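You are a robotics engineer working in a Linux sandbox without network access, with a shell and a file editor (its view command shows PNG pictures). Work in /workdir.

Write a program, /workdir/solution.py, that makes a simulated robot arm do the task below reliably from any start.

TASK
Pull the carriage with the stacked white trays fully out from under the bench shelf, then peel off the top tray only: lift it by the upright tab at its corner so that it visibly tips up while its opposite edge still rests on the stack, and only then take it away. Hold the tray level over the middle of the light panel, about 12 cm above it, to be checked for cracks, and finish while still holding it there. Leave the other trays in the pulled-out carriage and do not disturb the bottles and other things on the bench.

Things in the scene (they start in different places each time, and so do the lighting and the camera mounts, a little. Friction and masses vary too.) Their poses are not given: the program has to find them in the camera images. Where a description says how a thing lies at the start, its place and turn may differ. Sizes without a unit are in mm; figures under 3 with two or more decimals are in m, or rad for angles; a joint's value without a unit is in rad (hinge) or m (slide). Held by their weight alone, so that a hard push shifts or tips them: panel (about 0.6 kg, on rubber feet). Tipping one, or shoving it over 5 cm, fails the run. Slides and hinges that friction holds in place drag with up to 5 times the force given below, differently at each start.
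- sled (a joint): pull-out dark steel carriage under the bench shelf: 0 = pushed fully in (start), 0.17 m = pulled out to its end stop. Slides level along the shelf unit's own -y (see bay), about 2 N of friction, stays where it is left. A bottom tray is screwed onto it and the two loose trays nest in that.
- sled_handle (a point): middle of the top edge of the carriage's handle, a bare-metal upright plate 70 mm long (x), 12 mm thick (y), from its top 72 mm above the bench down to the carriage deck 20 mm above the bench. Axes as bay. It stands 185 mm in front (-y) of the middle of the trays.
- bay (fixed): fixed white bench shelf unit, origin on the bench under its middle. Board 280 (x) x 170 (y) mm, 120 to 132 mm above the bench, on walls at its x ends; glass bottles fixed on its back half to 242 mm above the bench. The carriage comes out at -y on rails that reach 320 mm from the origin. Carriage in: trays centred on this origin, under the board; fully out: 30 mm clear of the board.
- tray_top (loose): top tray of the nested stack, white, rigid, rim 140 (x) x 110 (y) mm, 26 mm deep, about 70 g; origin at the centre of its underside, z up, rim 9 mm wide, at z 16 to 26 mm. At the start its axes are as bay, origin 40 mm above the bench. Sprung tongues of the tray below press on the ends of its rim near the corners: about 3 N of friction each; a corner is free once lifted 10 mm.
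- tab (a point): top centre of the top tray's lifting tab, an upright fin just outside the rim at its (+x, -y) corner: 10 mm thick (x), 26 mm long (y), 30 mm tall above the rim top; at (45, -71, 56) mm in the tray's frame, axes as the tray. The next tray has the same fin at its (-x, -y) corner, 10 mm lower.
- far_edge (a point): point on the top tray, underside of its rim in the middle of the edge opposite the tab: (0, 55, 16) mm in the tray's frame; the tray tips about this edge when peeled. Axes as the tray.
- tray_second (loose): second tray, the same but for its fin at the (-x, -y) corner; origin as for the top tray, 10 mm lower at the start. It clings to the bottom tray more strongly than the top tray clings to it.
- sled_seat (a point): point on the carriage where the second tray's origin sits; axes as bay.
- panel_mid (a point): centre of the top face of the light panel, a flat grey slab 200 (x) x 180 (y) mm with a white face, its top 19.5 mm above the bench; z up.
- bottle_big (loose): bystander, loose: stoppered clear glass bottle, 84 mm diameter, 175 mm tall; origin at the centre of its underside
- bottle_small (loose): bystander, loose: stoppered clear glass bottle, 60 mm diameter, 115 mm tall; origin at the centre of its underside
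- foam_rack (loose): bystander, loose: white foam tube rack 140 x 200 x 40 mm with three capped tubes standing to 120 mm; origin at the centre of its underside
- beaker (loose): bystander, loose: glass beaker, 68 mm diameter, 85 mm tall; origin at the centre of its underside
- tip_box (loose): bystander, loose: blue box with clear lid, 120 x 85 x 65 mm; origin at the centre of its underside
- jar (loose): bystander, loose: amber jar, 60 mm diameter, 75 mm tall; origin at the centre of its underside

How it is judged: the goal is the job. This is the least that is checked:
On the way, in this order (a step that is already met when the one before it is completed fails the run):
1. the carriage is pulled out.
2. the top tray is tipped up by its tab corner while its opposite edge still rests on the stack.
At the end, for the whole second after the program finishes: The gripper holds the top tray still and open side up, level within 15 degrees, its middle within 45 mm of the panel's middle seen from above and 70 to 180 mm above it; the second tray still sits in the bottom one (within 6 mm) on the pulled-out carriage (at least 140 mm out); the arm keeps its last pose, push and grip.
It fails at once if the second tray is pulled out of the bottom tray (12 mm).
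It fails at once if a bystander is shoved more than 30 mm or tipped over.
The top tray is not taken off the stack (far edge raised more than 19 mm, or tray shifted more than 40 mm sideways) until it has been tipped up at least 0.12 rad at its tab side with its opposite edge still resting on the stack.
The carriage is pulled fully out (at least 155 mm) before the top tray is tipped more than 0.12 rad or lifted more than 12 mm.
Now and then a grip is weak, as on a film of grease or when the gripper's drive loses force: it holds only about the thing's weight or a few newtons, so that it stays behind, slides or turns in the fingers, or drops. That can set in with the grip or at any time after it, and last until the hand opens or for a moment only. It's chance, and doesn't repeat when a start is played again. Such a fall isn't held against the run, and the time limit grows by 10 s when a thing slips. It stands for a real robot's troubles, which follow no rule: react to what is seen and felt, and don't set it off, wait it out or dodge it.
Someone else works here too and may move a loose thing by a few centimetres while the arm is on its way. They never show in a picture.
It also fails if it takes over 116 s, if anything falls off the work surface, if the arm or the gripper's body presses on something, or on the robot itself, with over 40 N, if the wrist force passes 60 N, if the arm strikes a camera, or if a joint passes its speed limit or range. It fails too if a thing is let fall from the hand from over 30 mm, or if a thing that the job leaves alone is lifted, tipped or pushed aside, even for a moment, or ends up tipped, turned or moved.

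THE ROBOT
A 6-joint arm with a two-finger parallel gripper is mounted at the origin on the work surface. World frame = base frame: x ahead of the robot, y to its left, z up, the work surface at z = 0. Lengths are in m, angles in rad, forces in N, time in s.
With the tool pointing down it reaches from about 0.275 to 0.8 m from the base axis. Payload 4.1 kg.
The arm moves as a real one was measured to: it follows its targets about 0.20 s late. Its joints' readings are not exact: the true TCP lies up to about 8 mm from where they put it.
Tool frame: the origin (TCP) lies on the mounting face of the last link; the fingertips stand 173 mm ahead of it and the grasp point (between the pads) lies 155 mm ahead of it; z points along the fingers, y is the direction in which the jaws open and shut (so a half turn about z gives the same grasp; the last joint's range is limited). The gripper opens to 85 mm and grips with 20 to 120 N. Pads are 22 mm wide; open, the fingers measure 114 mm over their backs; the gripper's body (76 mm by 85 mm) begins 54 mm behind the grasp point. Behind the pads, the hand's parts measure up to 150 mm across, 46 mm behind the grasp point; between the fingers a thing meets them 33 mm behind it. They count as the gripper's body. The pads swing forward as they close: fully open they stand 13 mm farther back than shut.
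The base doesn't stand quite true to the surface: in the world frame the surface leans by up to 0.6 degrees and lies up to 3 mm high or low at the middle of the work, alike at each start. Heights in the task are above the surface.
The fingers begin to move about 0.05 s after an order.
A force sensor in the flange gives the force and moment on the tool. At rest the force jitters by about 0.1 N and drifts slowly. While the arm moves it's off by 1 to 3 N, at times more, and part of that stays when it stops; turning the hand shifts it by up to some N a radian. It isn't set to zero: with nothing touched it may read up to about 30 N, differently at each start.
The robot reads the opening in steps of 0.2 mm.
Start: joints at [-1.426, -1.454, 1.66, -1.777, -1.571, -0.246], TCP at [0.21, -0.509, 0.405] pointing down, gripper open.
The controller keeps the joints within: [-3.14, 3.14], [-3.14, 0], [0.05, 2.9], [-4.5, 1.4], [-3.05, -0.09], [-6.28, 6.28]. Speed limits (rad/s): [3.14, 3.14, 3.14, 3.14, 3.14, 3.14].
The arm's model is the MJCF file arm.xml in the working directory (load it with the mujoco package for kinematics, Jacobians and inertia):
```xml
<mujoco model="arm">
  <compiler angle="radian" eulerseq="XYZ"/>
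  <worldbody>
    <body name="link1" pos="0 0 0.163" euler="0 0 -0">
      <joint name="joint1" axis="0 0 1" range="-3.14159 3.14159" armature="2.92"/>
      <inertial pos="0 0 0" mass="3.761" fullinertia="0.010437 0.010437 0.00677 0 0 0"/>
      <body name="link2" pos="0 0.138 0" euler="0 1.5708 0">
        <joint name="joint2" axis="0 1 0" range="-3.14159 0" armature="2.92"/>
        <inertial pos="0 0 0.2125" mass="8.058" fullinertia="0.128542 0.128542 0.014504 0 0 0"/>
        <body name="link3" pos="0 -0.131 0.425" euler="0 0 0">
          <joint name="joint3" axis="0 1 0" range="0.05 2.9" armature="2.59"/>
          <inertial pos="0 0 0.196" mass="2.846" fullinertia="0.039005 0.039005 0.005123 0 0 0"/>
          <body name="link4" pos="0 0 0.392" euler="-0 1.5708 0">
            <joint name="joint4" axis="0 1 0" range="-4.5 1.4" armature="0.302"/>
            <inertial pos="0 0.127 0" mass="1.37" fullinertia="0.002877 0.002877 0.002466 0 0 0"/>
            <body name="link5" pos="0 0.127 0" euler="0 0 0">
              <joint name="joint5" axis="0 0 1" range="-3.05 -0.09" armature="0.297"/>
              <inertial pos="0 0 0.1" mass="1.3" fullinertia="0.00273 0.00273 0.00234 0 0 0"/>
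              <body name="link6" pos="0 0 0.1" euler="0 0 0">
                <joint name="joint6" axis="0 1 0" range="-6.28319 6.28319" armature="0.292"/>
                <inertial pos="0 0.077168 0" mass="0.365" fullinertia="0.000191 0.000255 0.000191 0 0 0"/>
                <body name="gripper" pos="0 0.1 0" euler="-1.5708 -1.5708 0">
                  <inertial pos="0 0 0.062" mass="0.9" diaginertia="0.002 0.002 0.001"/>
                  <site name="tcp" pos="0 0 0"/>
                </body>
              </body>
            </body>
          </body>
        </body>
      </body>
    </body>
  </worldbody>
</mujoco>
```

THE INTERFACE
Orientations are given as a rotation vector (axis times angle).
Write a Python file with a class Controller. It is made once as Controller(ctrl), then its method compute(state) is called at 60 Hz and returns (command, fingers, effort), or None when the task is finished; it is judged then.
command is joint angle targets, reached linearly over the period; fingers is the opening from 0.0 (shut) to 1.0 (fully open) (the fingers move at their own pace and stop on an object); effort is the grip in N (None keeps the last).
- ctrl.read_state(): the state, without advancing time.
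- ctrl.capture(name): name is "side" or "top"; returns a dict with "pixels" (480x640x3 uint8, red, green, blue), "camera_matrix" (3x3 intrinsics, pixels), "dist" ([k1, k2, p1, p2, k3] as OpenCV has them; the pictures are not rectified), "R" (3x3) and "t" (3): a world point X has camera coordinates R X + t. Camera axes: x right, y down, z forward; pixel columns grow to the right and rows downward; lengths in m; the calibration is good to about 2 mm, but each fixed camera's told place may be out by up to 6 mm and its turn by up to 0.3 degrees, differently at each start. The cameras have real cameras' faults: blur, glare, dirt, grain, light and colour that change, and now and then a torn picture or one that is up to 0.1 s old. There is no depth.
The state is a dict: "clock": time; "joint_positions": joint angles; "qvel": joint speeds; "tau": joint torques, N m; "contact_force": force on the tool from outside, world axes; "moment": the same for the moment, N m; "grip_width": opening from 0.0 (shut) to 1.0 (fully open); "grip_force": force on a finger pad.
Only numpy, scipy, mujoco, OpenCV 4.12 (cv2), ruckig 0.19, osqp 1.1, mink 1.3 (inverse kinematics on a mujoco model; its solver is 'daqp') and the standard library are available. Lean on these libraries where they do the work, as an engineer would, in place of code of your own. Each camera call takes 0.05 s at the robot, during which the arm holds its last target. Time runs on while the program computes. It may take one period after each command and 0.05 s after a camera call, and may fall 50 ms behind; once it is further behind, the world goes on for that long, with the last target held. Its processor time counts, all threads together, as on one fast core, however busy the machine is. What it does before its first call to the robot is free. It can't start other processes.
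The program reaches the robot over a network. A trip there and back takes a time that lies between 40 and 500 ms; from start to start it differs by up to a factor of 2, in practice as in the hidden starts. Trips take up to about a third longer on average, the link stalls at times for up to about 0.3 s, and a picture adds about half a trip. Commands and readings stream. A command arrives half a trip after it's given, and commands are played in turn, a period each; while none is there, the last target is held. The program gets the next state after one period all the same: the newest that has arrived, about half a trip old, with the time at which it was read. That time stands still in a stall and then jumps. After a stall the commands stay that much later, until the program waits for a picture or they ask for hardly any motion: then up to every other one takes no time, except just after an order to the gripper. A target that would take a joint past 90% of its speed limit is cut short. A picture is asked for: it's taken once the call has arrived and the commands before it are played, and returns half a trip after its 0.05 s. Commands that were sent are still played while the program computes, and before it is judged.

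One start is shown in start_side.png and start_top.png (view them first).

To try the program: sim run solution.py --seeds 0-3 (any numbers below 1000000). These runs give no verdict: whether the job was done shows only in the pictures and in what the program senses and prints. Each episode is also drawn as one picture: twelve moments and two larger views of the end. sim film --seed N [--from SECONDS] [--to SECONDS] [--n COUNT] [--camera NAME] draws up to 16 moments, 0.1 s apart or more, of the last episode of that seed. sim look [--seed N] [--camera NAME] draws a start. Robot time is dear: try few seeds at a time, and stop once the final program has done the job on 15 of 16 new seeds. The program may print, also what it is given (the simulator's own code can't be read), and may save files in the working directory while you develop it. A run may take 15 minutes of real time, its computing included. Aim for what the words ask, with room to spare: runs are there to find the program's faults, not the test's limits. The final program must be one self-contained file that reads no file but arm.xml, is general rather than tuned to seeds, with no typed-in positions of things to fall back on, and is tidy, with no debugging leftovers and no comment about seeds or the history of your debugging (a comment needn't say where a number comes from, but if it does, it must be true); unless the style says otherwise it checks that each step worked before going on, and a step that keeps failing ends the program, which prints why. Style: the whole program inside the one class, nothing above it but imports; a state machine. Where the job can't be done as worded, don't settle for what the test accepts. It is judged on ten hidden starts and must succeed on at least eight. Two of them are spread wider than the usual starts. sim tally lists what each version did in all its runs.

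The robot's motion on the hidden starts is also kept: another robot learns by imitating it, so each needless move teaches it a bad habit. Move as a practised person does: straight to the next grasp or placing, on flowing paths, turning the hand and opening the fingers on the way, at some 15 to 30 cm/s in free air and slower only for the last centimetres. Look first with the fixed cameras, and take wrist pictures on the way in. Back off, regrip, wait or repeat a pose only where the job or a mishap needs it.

View /workdir/start_side.png

View /workdir/start_top.png

```bash
cd /workdir; ls -la; sim --help; sim run --help; sim look --help; nproc; python -V
```

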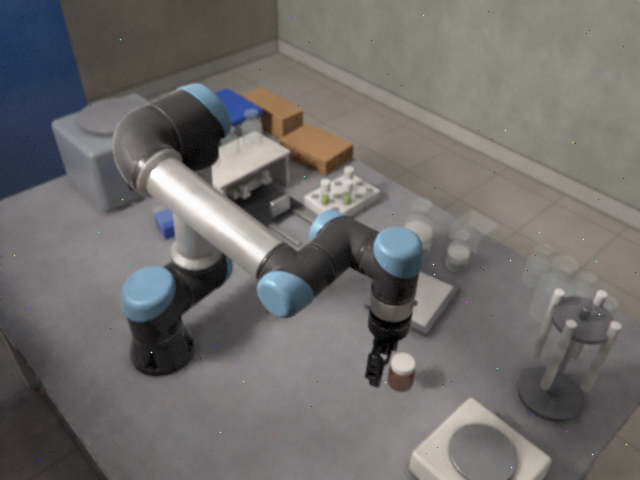

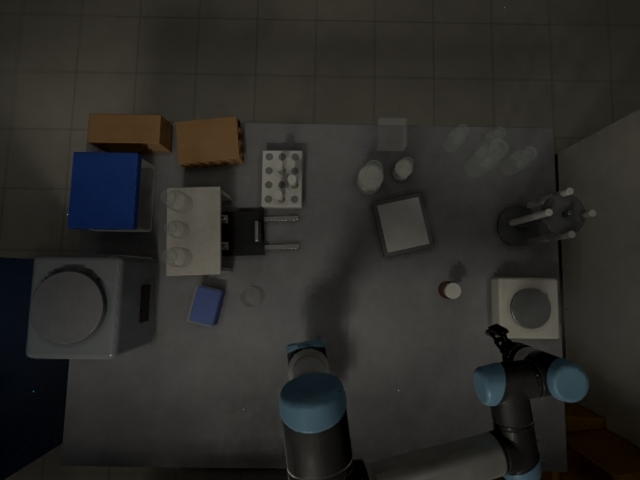

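```text
total 680
drwxr-xr-x  3 agent agent   4096 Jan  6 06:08 .
drwxr-xr-x 23 root  root    4096 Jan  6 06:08 ..
-rw-r--r--  1 agent agent   1903 Jan  1  1970 arm.xml
drwxr-xr-x  2 agent agent   4096 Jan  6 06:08 pics
-rw-r--r--  1 agent agent 394203 Jan  1  1970 start_side.png
-rw-r--r--  1 agent agent 279406 Jan  1  1970 start_top.png
usage: sim [-h] {run,look,film,tally} ...

positional arguments:
  {run,look,film,tally}

options:
  -h, --help            show this help message and exit
usage: sim run [-h] [--seeds SEEDS] [--film] program

positional arguments:
  program

options:
  -h, --help     show this help message and exit
  --seeds SEEDS
  --film
usage: sim look [-h] [--seed SEED] [--camera CAMERA]

options:
  -h, --help       show this help message and exit
  --seed SEED
  --camera CAMERA
4
Python 3.13.15
```

```bash
cd /workdir; sim film --help; sim tally; for s in 1 2 3; do sim look --seed $s; done; ls pics; cat arm.xml | head -3
```

```text
usage: sim film [-h] [--seed SEED] [--from START] [--to STOP] [--n N]
                [--camera CAMERA]

options:
  -h, --help       show this help message and exit
  --seed SEED
  --from START
  --to STOP
  --n N
  --camera CAMERA
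no runs yet
picture: /workdir/pics/look_1.png
picture: /workdir/pics/look_2.png
picture: /workdir/pics/look_3.png
look_1.png
look_2.png
look_3.png
<mujoco model="arm">
  <compiler angle="radian" eulerseq="XYZ"/>
  <worldbody>
```

View /workdir/pics/look_1.png

View /workdir/pics/look_2.png

View /workdir/pics/look_3.png

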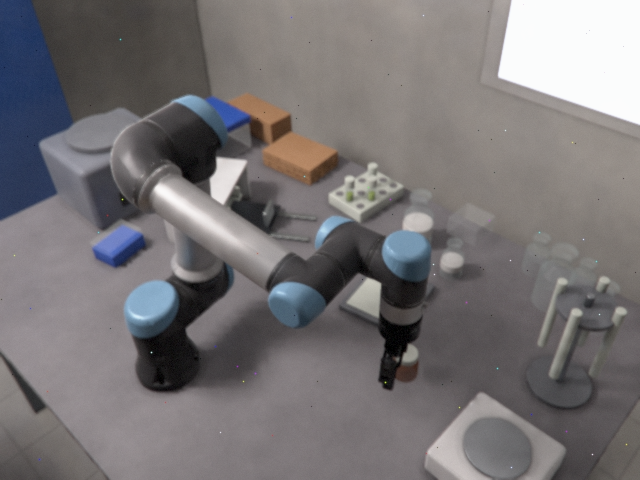

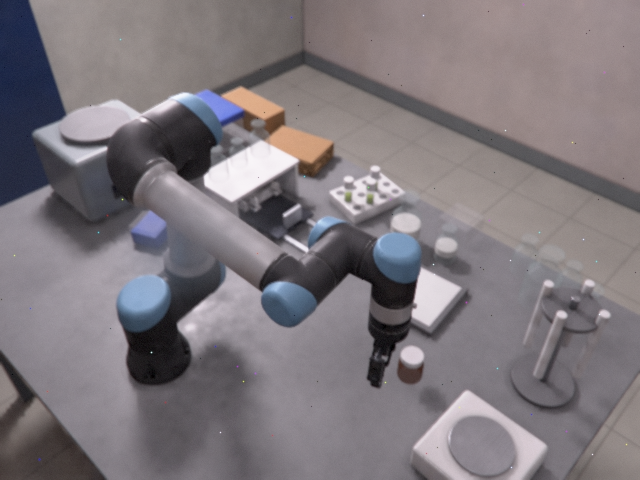

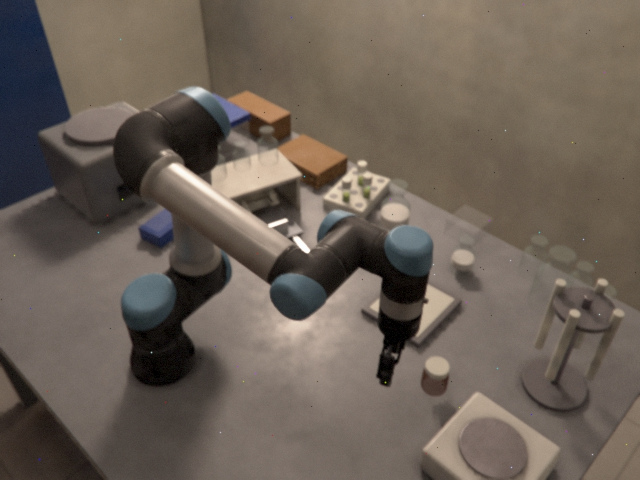

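```bash
cd /workdir; mkdir -p data; cat > cap.py <<'E'
import numpy as np, pickle, time, os
class Controller:
    def __init__(s, ctrl):
        s.c=ctrl; s.n=0; s.log=[]
    def compute(s, st):
        s.n+=1
        if s.n==1:
            s.q=np.array(st['joint_positions']); print(st)
            d={'top':[], 'side':[]}
            for k in ['top','top','top','side','side']:
                d[k].append(s.c.capture(k)); print(k, s.c.read_state()['clock'])
            i=len(os.listdir('/workdir/data'))
            pickle.dump(d,open('/workdir/data/c%d_%d.pkl'%(i,os.getpid()),'wb'))
            print(i,os.getpid())
        if s.n>3: return None
        return s.q,1.0,None
E
sim run cap.py --seeds 0-11; ls -l data pics
```

```text
seed 0: ran (4.1 s)
  peaks (forces smoothed over 0.04 s; joint_speed as a share of its limit): {'wrist_N': 0.03, 'joint_speed': 0.0}
  printed:
    {'clock': 0.0, 'joint_positions': array([-1.426116, -1.453512,  1.660032, -1.777296, -1.5708  , -0.246144]), 'qvel': array([ 0.00026602, -0.00037102, -0.00120473,  0.00019661, -0.00121732,
            0.00043903]), 'tau': array([ 1.07021862e-01, -2.79034300e+01, -2.25846350e+01, -2.54987979e+00,
           -1.36985093e-02,  2.43462900e-02]), 'contact_force': array([  9.04082908,  17.19417382, -28.78861115]), 'moment': array([ 0.5420775 , -0.03637571,  0.149056  ]), 'grip_force': 0.0, 'grip_width': 1.0001405152224825}
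    top 0.35
    top 0.9083
    top 1.45
    side 1.9083
    side 2.4583
    3 1115
seed 1: ran (4.71 s)
  peaks (forces smoothed over 0.04 s; joint_speed as a share of its limit): {'wrist_N': 0.03, 'joint_speed': 0.0}
  printed:
    {'clock': 0.0, 'joint_positions': array([-1.426092, -1.453488,  1.660008, -1.77732 , -1.570788, -0.246084]), 'qvel': array([-1.63535121e-04, -6.82175575e-05, -1.11311330e-03,  4.29281425e-04,
           -2.20059369e-05,  9.81023417e-04]), 'tau': array([  0.12022814, -27.98328835, -22.55449368,  -2.54083574,
             0.05359775,   0.05669806]), 'contact_force': array([  2.51013235, -16.52168482,  -7.42703962]), 'moment': array([0.03919946, 0.00210119, 0.01644759]), 'grip_force': 0.0, 'grip_width': 1.0001405152224825}
    top 0.4333
    top 0.9583
    top 1.7083
    side 2.325
    side 2.9667
    1 1119
seed 2: ran (3.94 s)
  peaks (forces smoothed over 0.04 s; joint_speed as a share of its limit): {'wrist_N': 0.03, 'joint_speed': 0.0}
  printed:
    {'clock': 0.0, 'joint_positions': array([-1.426068, -1.453488,  1.66002 , -1.777296, -1.570824, -0.246072]), 'qvel': array([-2.40997212e-04, -4.56044822e-04, -1.87662275e-04,  6.79253529e-04,
           -3.22991346e-04, -1.77242230e-05]), 'tau': array([ 1.07240638e-01, -2.80369700e+01, -2.25870149e+01, -2.55109384e+00,
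           -8.17258324e-03, -4.38815443e-02]), 'contact_force': array([ -0.67758924,  -6.18892588, -24.7401984 ]), 'moment': array([ 0.1613278 , -0.36716849,  0.08818384]), 'grip_force': 0.0, 'grip_width': 1.0001405152224825}
    top 0.35
    top 0.8167
    top 1.2417
    side 1.725
    side 2.2833
    0 1114
seed 3: ran (5.04 s)
  peaks (forces smoothed over 0.04 s; joint_speed as a share of its limit): {'wrist_N': 0.03, 'joint_speed': 0.0}
  printed:
    {'clock': 0.0, 'joint_positions': array([-1.426092, -1.453488,  1.659996, -1.777296, -1.570764, -0.246096]), 'qvel': array([-0.00034329,  0.00013264, -0.00051469,  0.0008029 , -0.00082209,
            0.00012815]), 'tau': array([ 5.62697712e-02, -2.81271605e+01, -2.26007348e+01, -2.48277057e+00,
            2.05652450e-02, -8.74689911e-03]), 'contact_force': array([8.15526239, 0.06929014, 0.96098654]), 'moment': array([-0.01081174, -0.1059571 ,  0.0679775 ]), 'grip_force': 0.0, 'grip_width': 1.0001405152224825}
    top 0.4667
    top 1.225
    top 1.8833
    side 2.4917
    side 3.1917
    2 1118
seed 4: ran (6.17 s)
  peaks (forces smoothed over 0.04 s; joint_speed as a share of its limit): {'wrist_N': 0.03, 'joint_speed': 0.0}
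  printed:
    {'clock': 0.0, 'joint_positions': array([-1.426092, -1.453488,  1.660008, -1.777284, -1.570788, -0.246096]), 'qvel': array([-1.12492120e-04, -3.06247759e-05, -7.59357276e-04,  1.77863377e-04,
           -9.86077890e-04,  5.86784553e-04]), 'tau': array([  0.09661998, -28.08422143, -22.60100754,  -2.5269434 ,
            -0.06263578,  -0.03333914]), 'contact_force': array([-20.41237961,  -1.80011216,  -6.12106071]), 'moment': array([-0.09391873,  0.55652934,  0.15786702]), 'grip_force': 0.0, 'grip_width': 1.0001405152224825}
    top 0.6417
    top 1.5833
    top 2.4083
    side 3.2167
    side 4.1917
    7 2150
seed 5: ran (4.96 s)
  peaks (forces smoothed over 0.04 s; joint_speed as a share of its limit): {'wrist_N': 0.04, 'joint_speed': 0.0}
  printed:
    {'clock': 0.0, 'joint_positions': array([-1.42608 , -1.453512,  1.660008, -1.777332, -1.570788, -0.246132]), 'qvel': array([ 1.24187491e-04,  4.77851422e-04, -8.85511108e-04, -9.92817297e-05,
           -5.07932359e-04,  4.29258625e-04]), 'tau': array([  0.10264382, -28.19583752, -22.66200536,  -2.49887429,
            -0.0789809 ,   0.02833896]), 'contact_force': array([  3.85875298, -20.19619344,  -3.97639477]), 'moment': array([-1.37739411, -0.15110927, -0.5746416 ]), 'grip_force': 0.0, 'grip_width': 1.0001405152224825}
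    top 0.5333
    top 1.2333
    top 1.8583
    side 2.525
    side 3.125
    5 2153
seed 6: ran (5.53 s)
  peaks (forces smoothed over 0.04 s; joint_speed as a share of its limit): {'wrist_N': 0.03, 'joint_speed': 0.0}
  printed:
    {'clock': 0.0, 'joint_positions': array([-1.426116, -1.453512,  1.660008, -1.777308, -1.570824, -0.246072]), 'qvel': array([-0.0003804 ,  0.00035784, -0.00053691,  0.00012882, -0.00089838,
            0.00063313]), 'tau': array([ 7.76828836e-02, -2.80906491e+01, -2.25910443e+01, -2.46987289e+00,
            5.01104986e-02,  2.72182694e-02]), 'contact_force': array([-8.90006163, 22.93900809,  2.53845684]), 'moment': array([ 0.69697717,  0.34342523, -0.69636445]), 'grip_force': 0.0, 'grip_width': 1.0001405152224825}
    top 0.5167
    top 1.4
    top 2.1833
    side 2.9333
    side 3.6917
    6 2156
seed 7: ran (4.03 s)
  peaks (forces smoothed over 0.04 s; joint_speed as a share of its limit): {'wrist_N': 0.04, 'joint_speed': 0.0}
  printed:
    {'clock': 0.0, 'joint_positions': array([-1.426116, -1.453488,  1.659996, -1.777344, -1.570788, -0.24612 ]), 'qvel': array([-2.92303860e-04, -1.54252901e-04, -5.49853176e-04,  5.11075387e-04,
           -1.84309008e-04,  7.99649851e-05]), 'tau': array([  0.09503866, -28.02198742, -22.64040524,  -2.4117945 ,
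            -0.05483622,  -0.08470583]), 'contact_force': array([  4.83237487, -16.09955765,   1.76104279]), 'moment': array([-0.37699476, -0.1340062 , -0.16657087]), 'grip_force': 0.0, 'grip_width': 1.0001405152224825}
    top 0.375
    top 0.9083
    top 1.275
    side 1.8833
    side 2.3833
    4 2159
seed 8: ran (4.53 s)
  peaks (forces smoothed over 0.04 s; joint_speed as a share of its limit): {'wrist_N': 0.04, 'joint_speed': 0.0}
  printed:
    {'clock': 0.0, 'joint_positions': array([-1.426092, -1.4535  ,  1.65996 , -1.777284, -1.570776, -0.246072]), 'qvel': array([-2.59299627e-04,  2.35264633e-05, -5.53196143e-04,  4.63582296e-04,
           -6.86894836e-04,  5.90565069e-04]), 'tau': array([ 8.58852142e-02, -2.81396241e+01, -2.26910872e+01, -2.41364431e+00,
           -7.01784369e-02, -2.14191758e-02]), 'contact_force': array([-0.3975475 ,  0.71188866, 14.59345134]), 'moment': array([ 0.24390116, -0.0566291 ,  0.01057779]), 'grip_force': 0.0, 'grip_width': 1.0001405152224825}
    top 0.4583
    top 1.1
    top 1.65
    side 2.2
    side 2.8
    8 3237
seed 9: ran (4.41 s)
  peaks (forces smoothed over 0.04 s; joint_speed as a share of its limit): {'wrist_N': 0.03, 'joint_speed': 0.0}
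  printed:
    {'clock': 0.0, 'joint_positions': array([-1.426068, -1.453524,  1.660044, -1.77726 , -1.570824, -0.246084]), 'qvel': array([-0.00048831, -0.0003743 , -0.00076564,  0.0004161 , -0.00059319,
            0.00014208]), 'tau': array([  0.0564886 , -28.05095778, -22.58474753,  -2.58162317,
            -0.068011  ,   0.0798325 ]), 'contact_force': array([ -8.93455534,  -5.96450193, -12.63339362]), 'moment': array([-0.18435097,  0.01599098,  0.12005639]), 'grip_force': 0.0, 'grip_width': 1.0001405152224825}
    top 0.4333
    top 1.0083
    top 1.5417
    side 2.0833
    side 2.675
    9 3240
seed 10: ran (5.46 s)
  peaks (forces smoothed over 0.04 s; joint_speed as a share of its limit): {'wrist_N': 0.03, 'joint_speed': 0.0}
  printed:
    {'clock': 0.0, 'joint_positions': array([-1.426092, -1.453464,  1.660008, -1.777284, -1.570788, -0.24612 ]), 'qvel': array([ 1.56940272e-04,  6.18522481e-06, -1.97138852e-04,  2.45815060e-04,
           -5.44233039e-04,  4.68907400e-04]), 'tau': array([ 5.82822689e-02, -2.81092673e+01, -2.26463993e+01, -2.47239049e+00,
            7.00931840e-02,  2.44429601e-03]), 'contact_force': array([ 5.86575311, 29.86864241, 17.4058099 ]), 'moment': array([-0.41301696,  0.7121715 , -1.07726744]), 'grip_force': 0.0, 'grip_width': 1.0001405152224825}
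    top 0.4917
    top 1.2333
    top 2.0833
    side 2.775
    side 3.5417
    11 3243
seed 11: ran (4.02 s)
  peaks (forces smoothed over 0.04 s; joint_speed as a share of its limit): {'wrist_N': 0.03, 'joint_speed': 0.0}
  printed:
    {'clock': 0.0, 'joint_positions': array([-1.426068, -1.4535  ,  1.659972, -1.777356, -1.570776, -0.246072]), 'qvel': array([ 2.11589484e-04, -3.42579341e-04, -1.13727845e-03, -6.90943542e-05,
           -7.91661510e-04,  2.98232745e-04]), 'tau': array([ 5.25114330e-02, -2.81124517e+01, -2.26833568e+01, -2.41988580e+00,
            1.61041433e-02, -1.28777084e-01]), 'contact_force': array([-13.47265418,   8.65748201, -10.36875256]), 'moment': array([ 0.05871373,  0.01686914, -0.05886317]), 'grip_force': 0.0, 'grip_width': 1.0001405152224825}
    top 0.3583
    top 0.8667
    top 1.3583
    side 1.8667
    side 2.3333
    10 3246
seed 0 drawn, picture: /workdir/pics/film_12_0.png
seed 1 drawn, picture: /workdir/pics/film_12_1.png
seed 2 drawn, picture: /workdir/pics/film_12_2.png
seed 3 drawn, picture: /workdir/pics/film_12_3.png
seed 4 drawn, picture: /workdir/pics/film_12_4.png
seed 5 drawn, picture: /workdir/pics/film_12_5.png
seed 6 drawn, picture: /workdir/pics/film_12_6.png
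seed 7 drawn, picture: /workdir/pics/film_12_7.png
seed 8 drawn, picture: /workdir/pics/film_12_8.png
seed 9 drawn, picture: /workdir/pics/film_12_9.png
seed 10 drawn, picture: /workdir/pics/film_12_10.png
seed 11 drawn, picture: /workdir/pics/film_12_11.png
12 run
data:
total 54048
-rw-r--r-- 1 agent agent 4610179 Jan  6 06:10 c0_1114.pkl
-rw-r--r-- 1 agent agent 4610179 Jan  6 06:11 c10_3246.pkl
-rw-r--r-- 1 agent agent 4610179 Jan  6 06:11 c11_3243.pkl
-rw-r--r-- 1 agent agent 4610179 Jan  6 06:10 c1_1119.pkl
-rw-r--r-- 1 agent agent 4610179 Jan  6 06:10 c2_1118.pkl
-rw-r--r-- 1 agent agent 4610179 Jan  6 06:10 c3_1115.pkl
-rw-r--r-- 1 agent agent 4610179 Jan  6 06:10 c4_2159.pkl
-rw-r--r-- 1 agent agent 4610179 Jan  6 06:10 c5_2153.pkl
-rw-r--r-- 1 agent agent 4610179 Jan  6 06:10 c6_2156.pkl
-rw-r--r-- 1 agent agent 4610179 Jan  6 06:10 c7_2150.pkl
-rw-r--r-- 1 agent agent 4610179 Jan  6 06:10 c8_3237.pkl
-rw-r--r-- 1 agent agent 4610179 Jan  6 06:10 c9_3240.pkl

pics:
total 13416
-rw-r--r-- 1 agent agent 1048789 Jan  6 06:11 film_12_0.png
-rw-r--r-- 1 agent agent 1019522 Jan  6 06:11 film_12_1.png
-rw-r--r-- 1 agent agent 1036109 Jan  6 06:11 film_12_10.png
-rw-r--r-- 1 agent agent 1021605 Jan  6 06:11 film_12_11.png
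-rw-r--r-- 1 agent agent 1056647 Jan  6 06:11 film_12_2.png
-rw-r--r-- 1 agent agent 1055058 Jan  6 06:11 film_12_3.png
-rw-r--r-- 1 agent agent 1048596 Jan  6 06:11 film_12_4.png
-rw-r--r-- 1 agent agent 1056310 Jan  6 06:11 film_12_5.png
-rw-r--r-- 1 agent agent 1029079 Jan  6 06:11 film_12_6.png
-rw-r--r-- 1 agent agent 1045210 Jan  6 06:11 film_12_7.png
-rw-r--r-- 1 agent agent 1022125 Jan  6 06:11 film_12_8.png
-rw-r--r-- 1 agent agent 1061993 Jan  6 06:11 film_12_9.png
-rw-r--r-- 1 agent agent  381440 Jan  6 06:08 look_1.png
-rw-r--r-- 1 agent agent  401895 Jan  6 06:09 look_2.png
-rw-r--r-- 1 agent agent  418018 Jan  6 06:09 look_3.png
```

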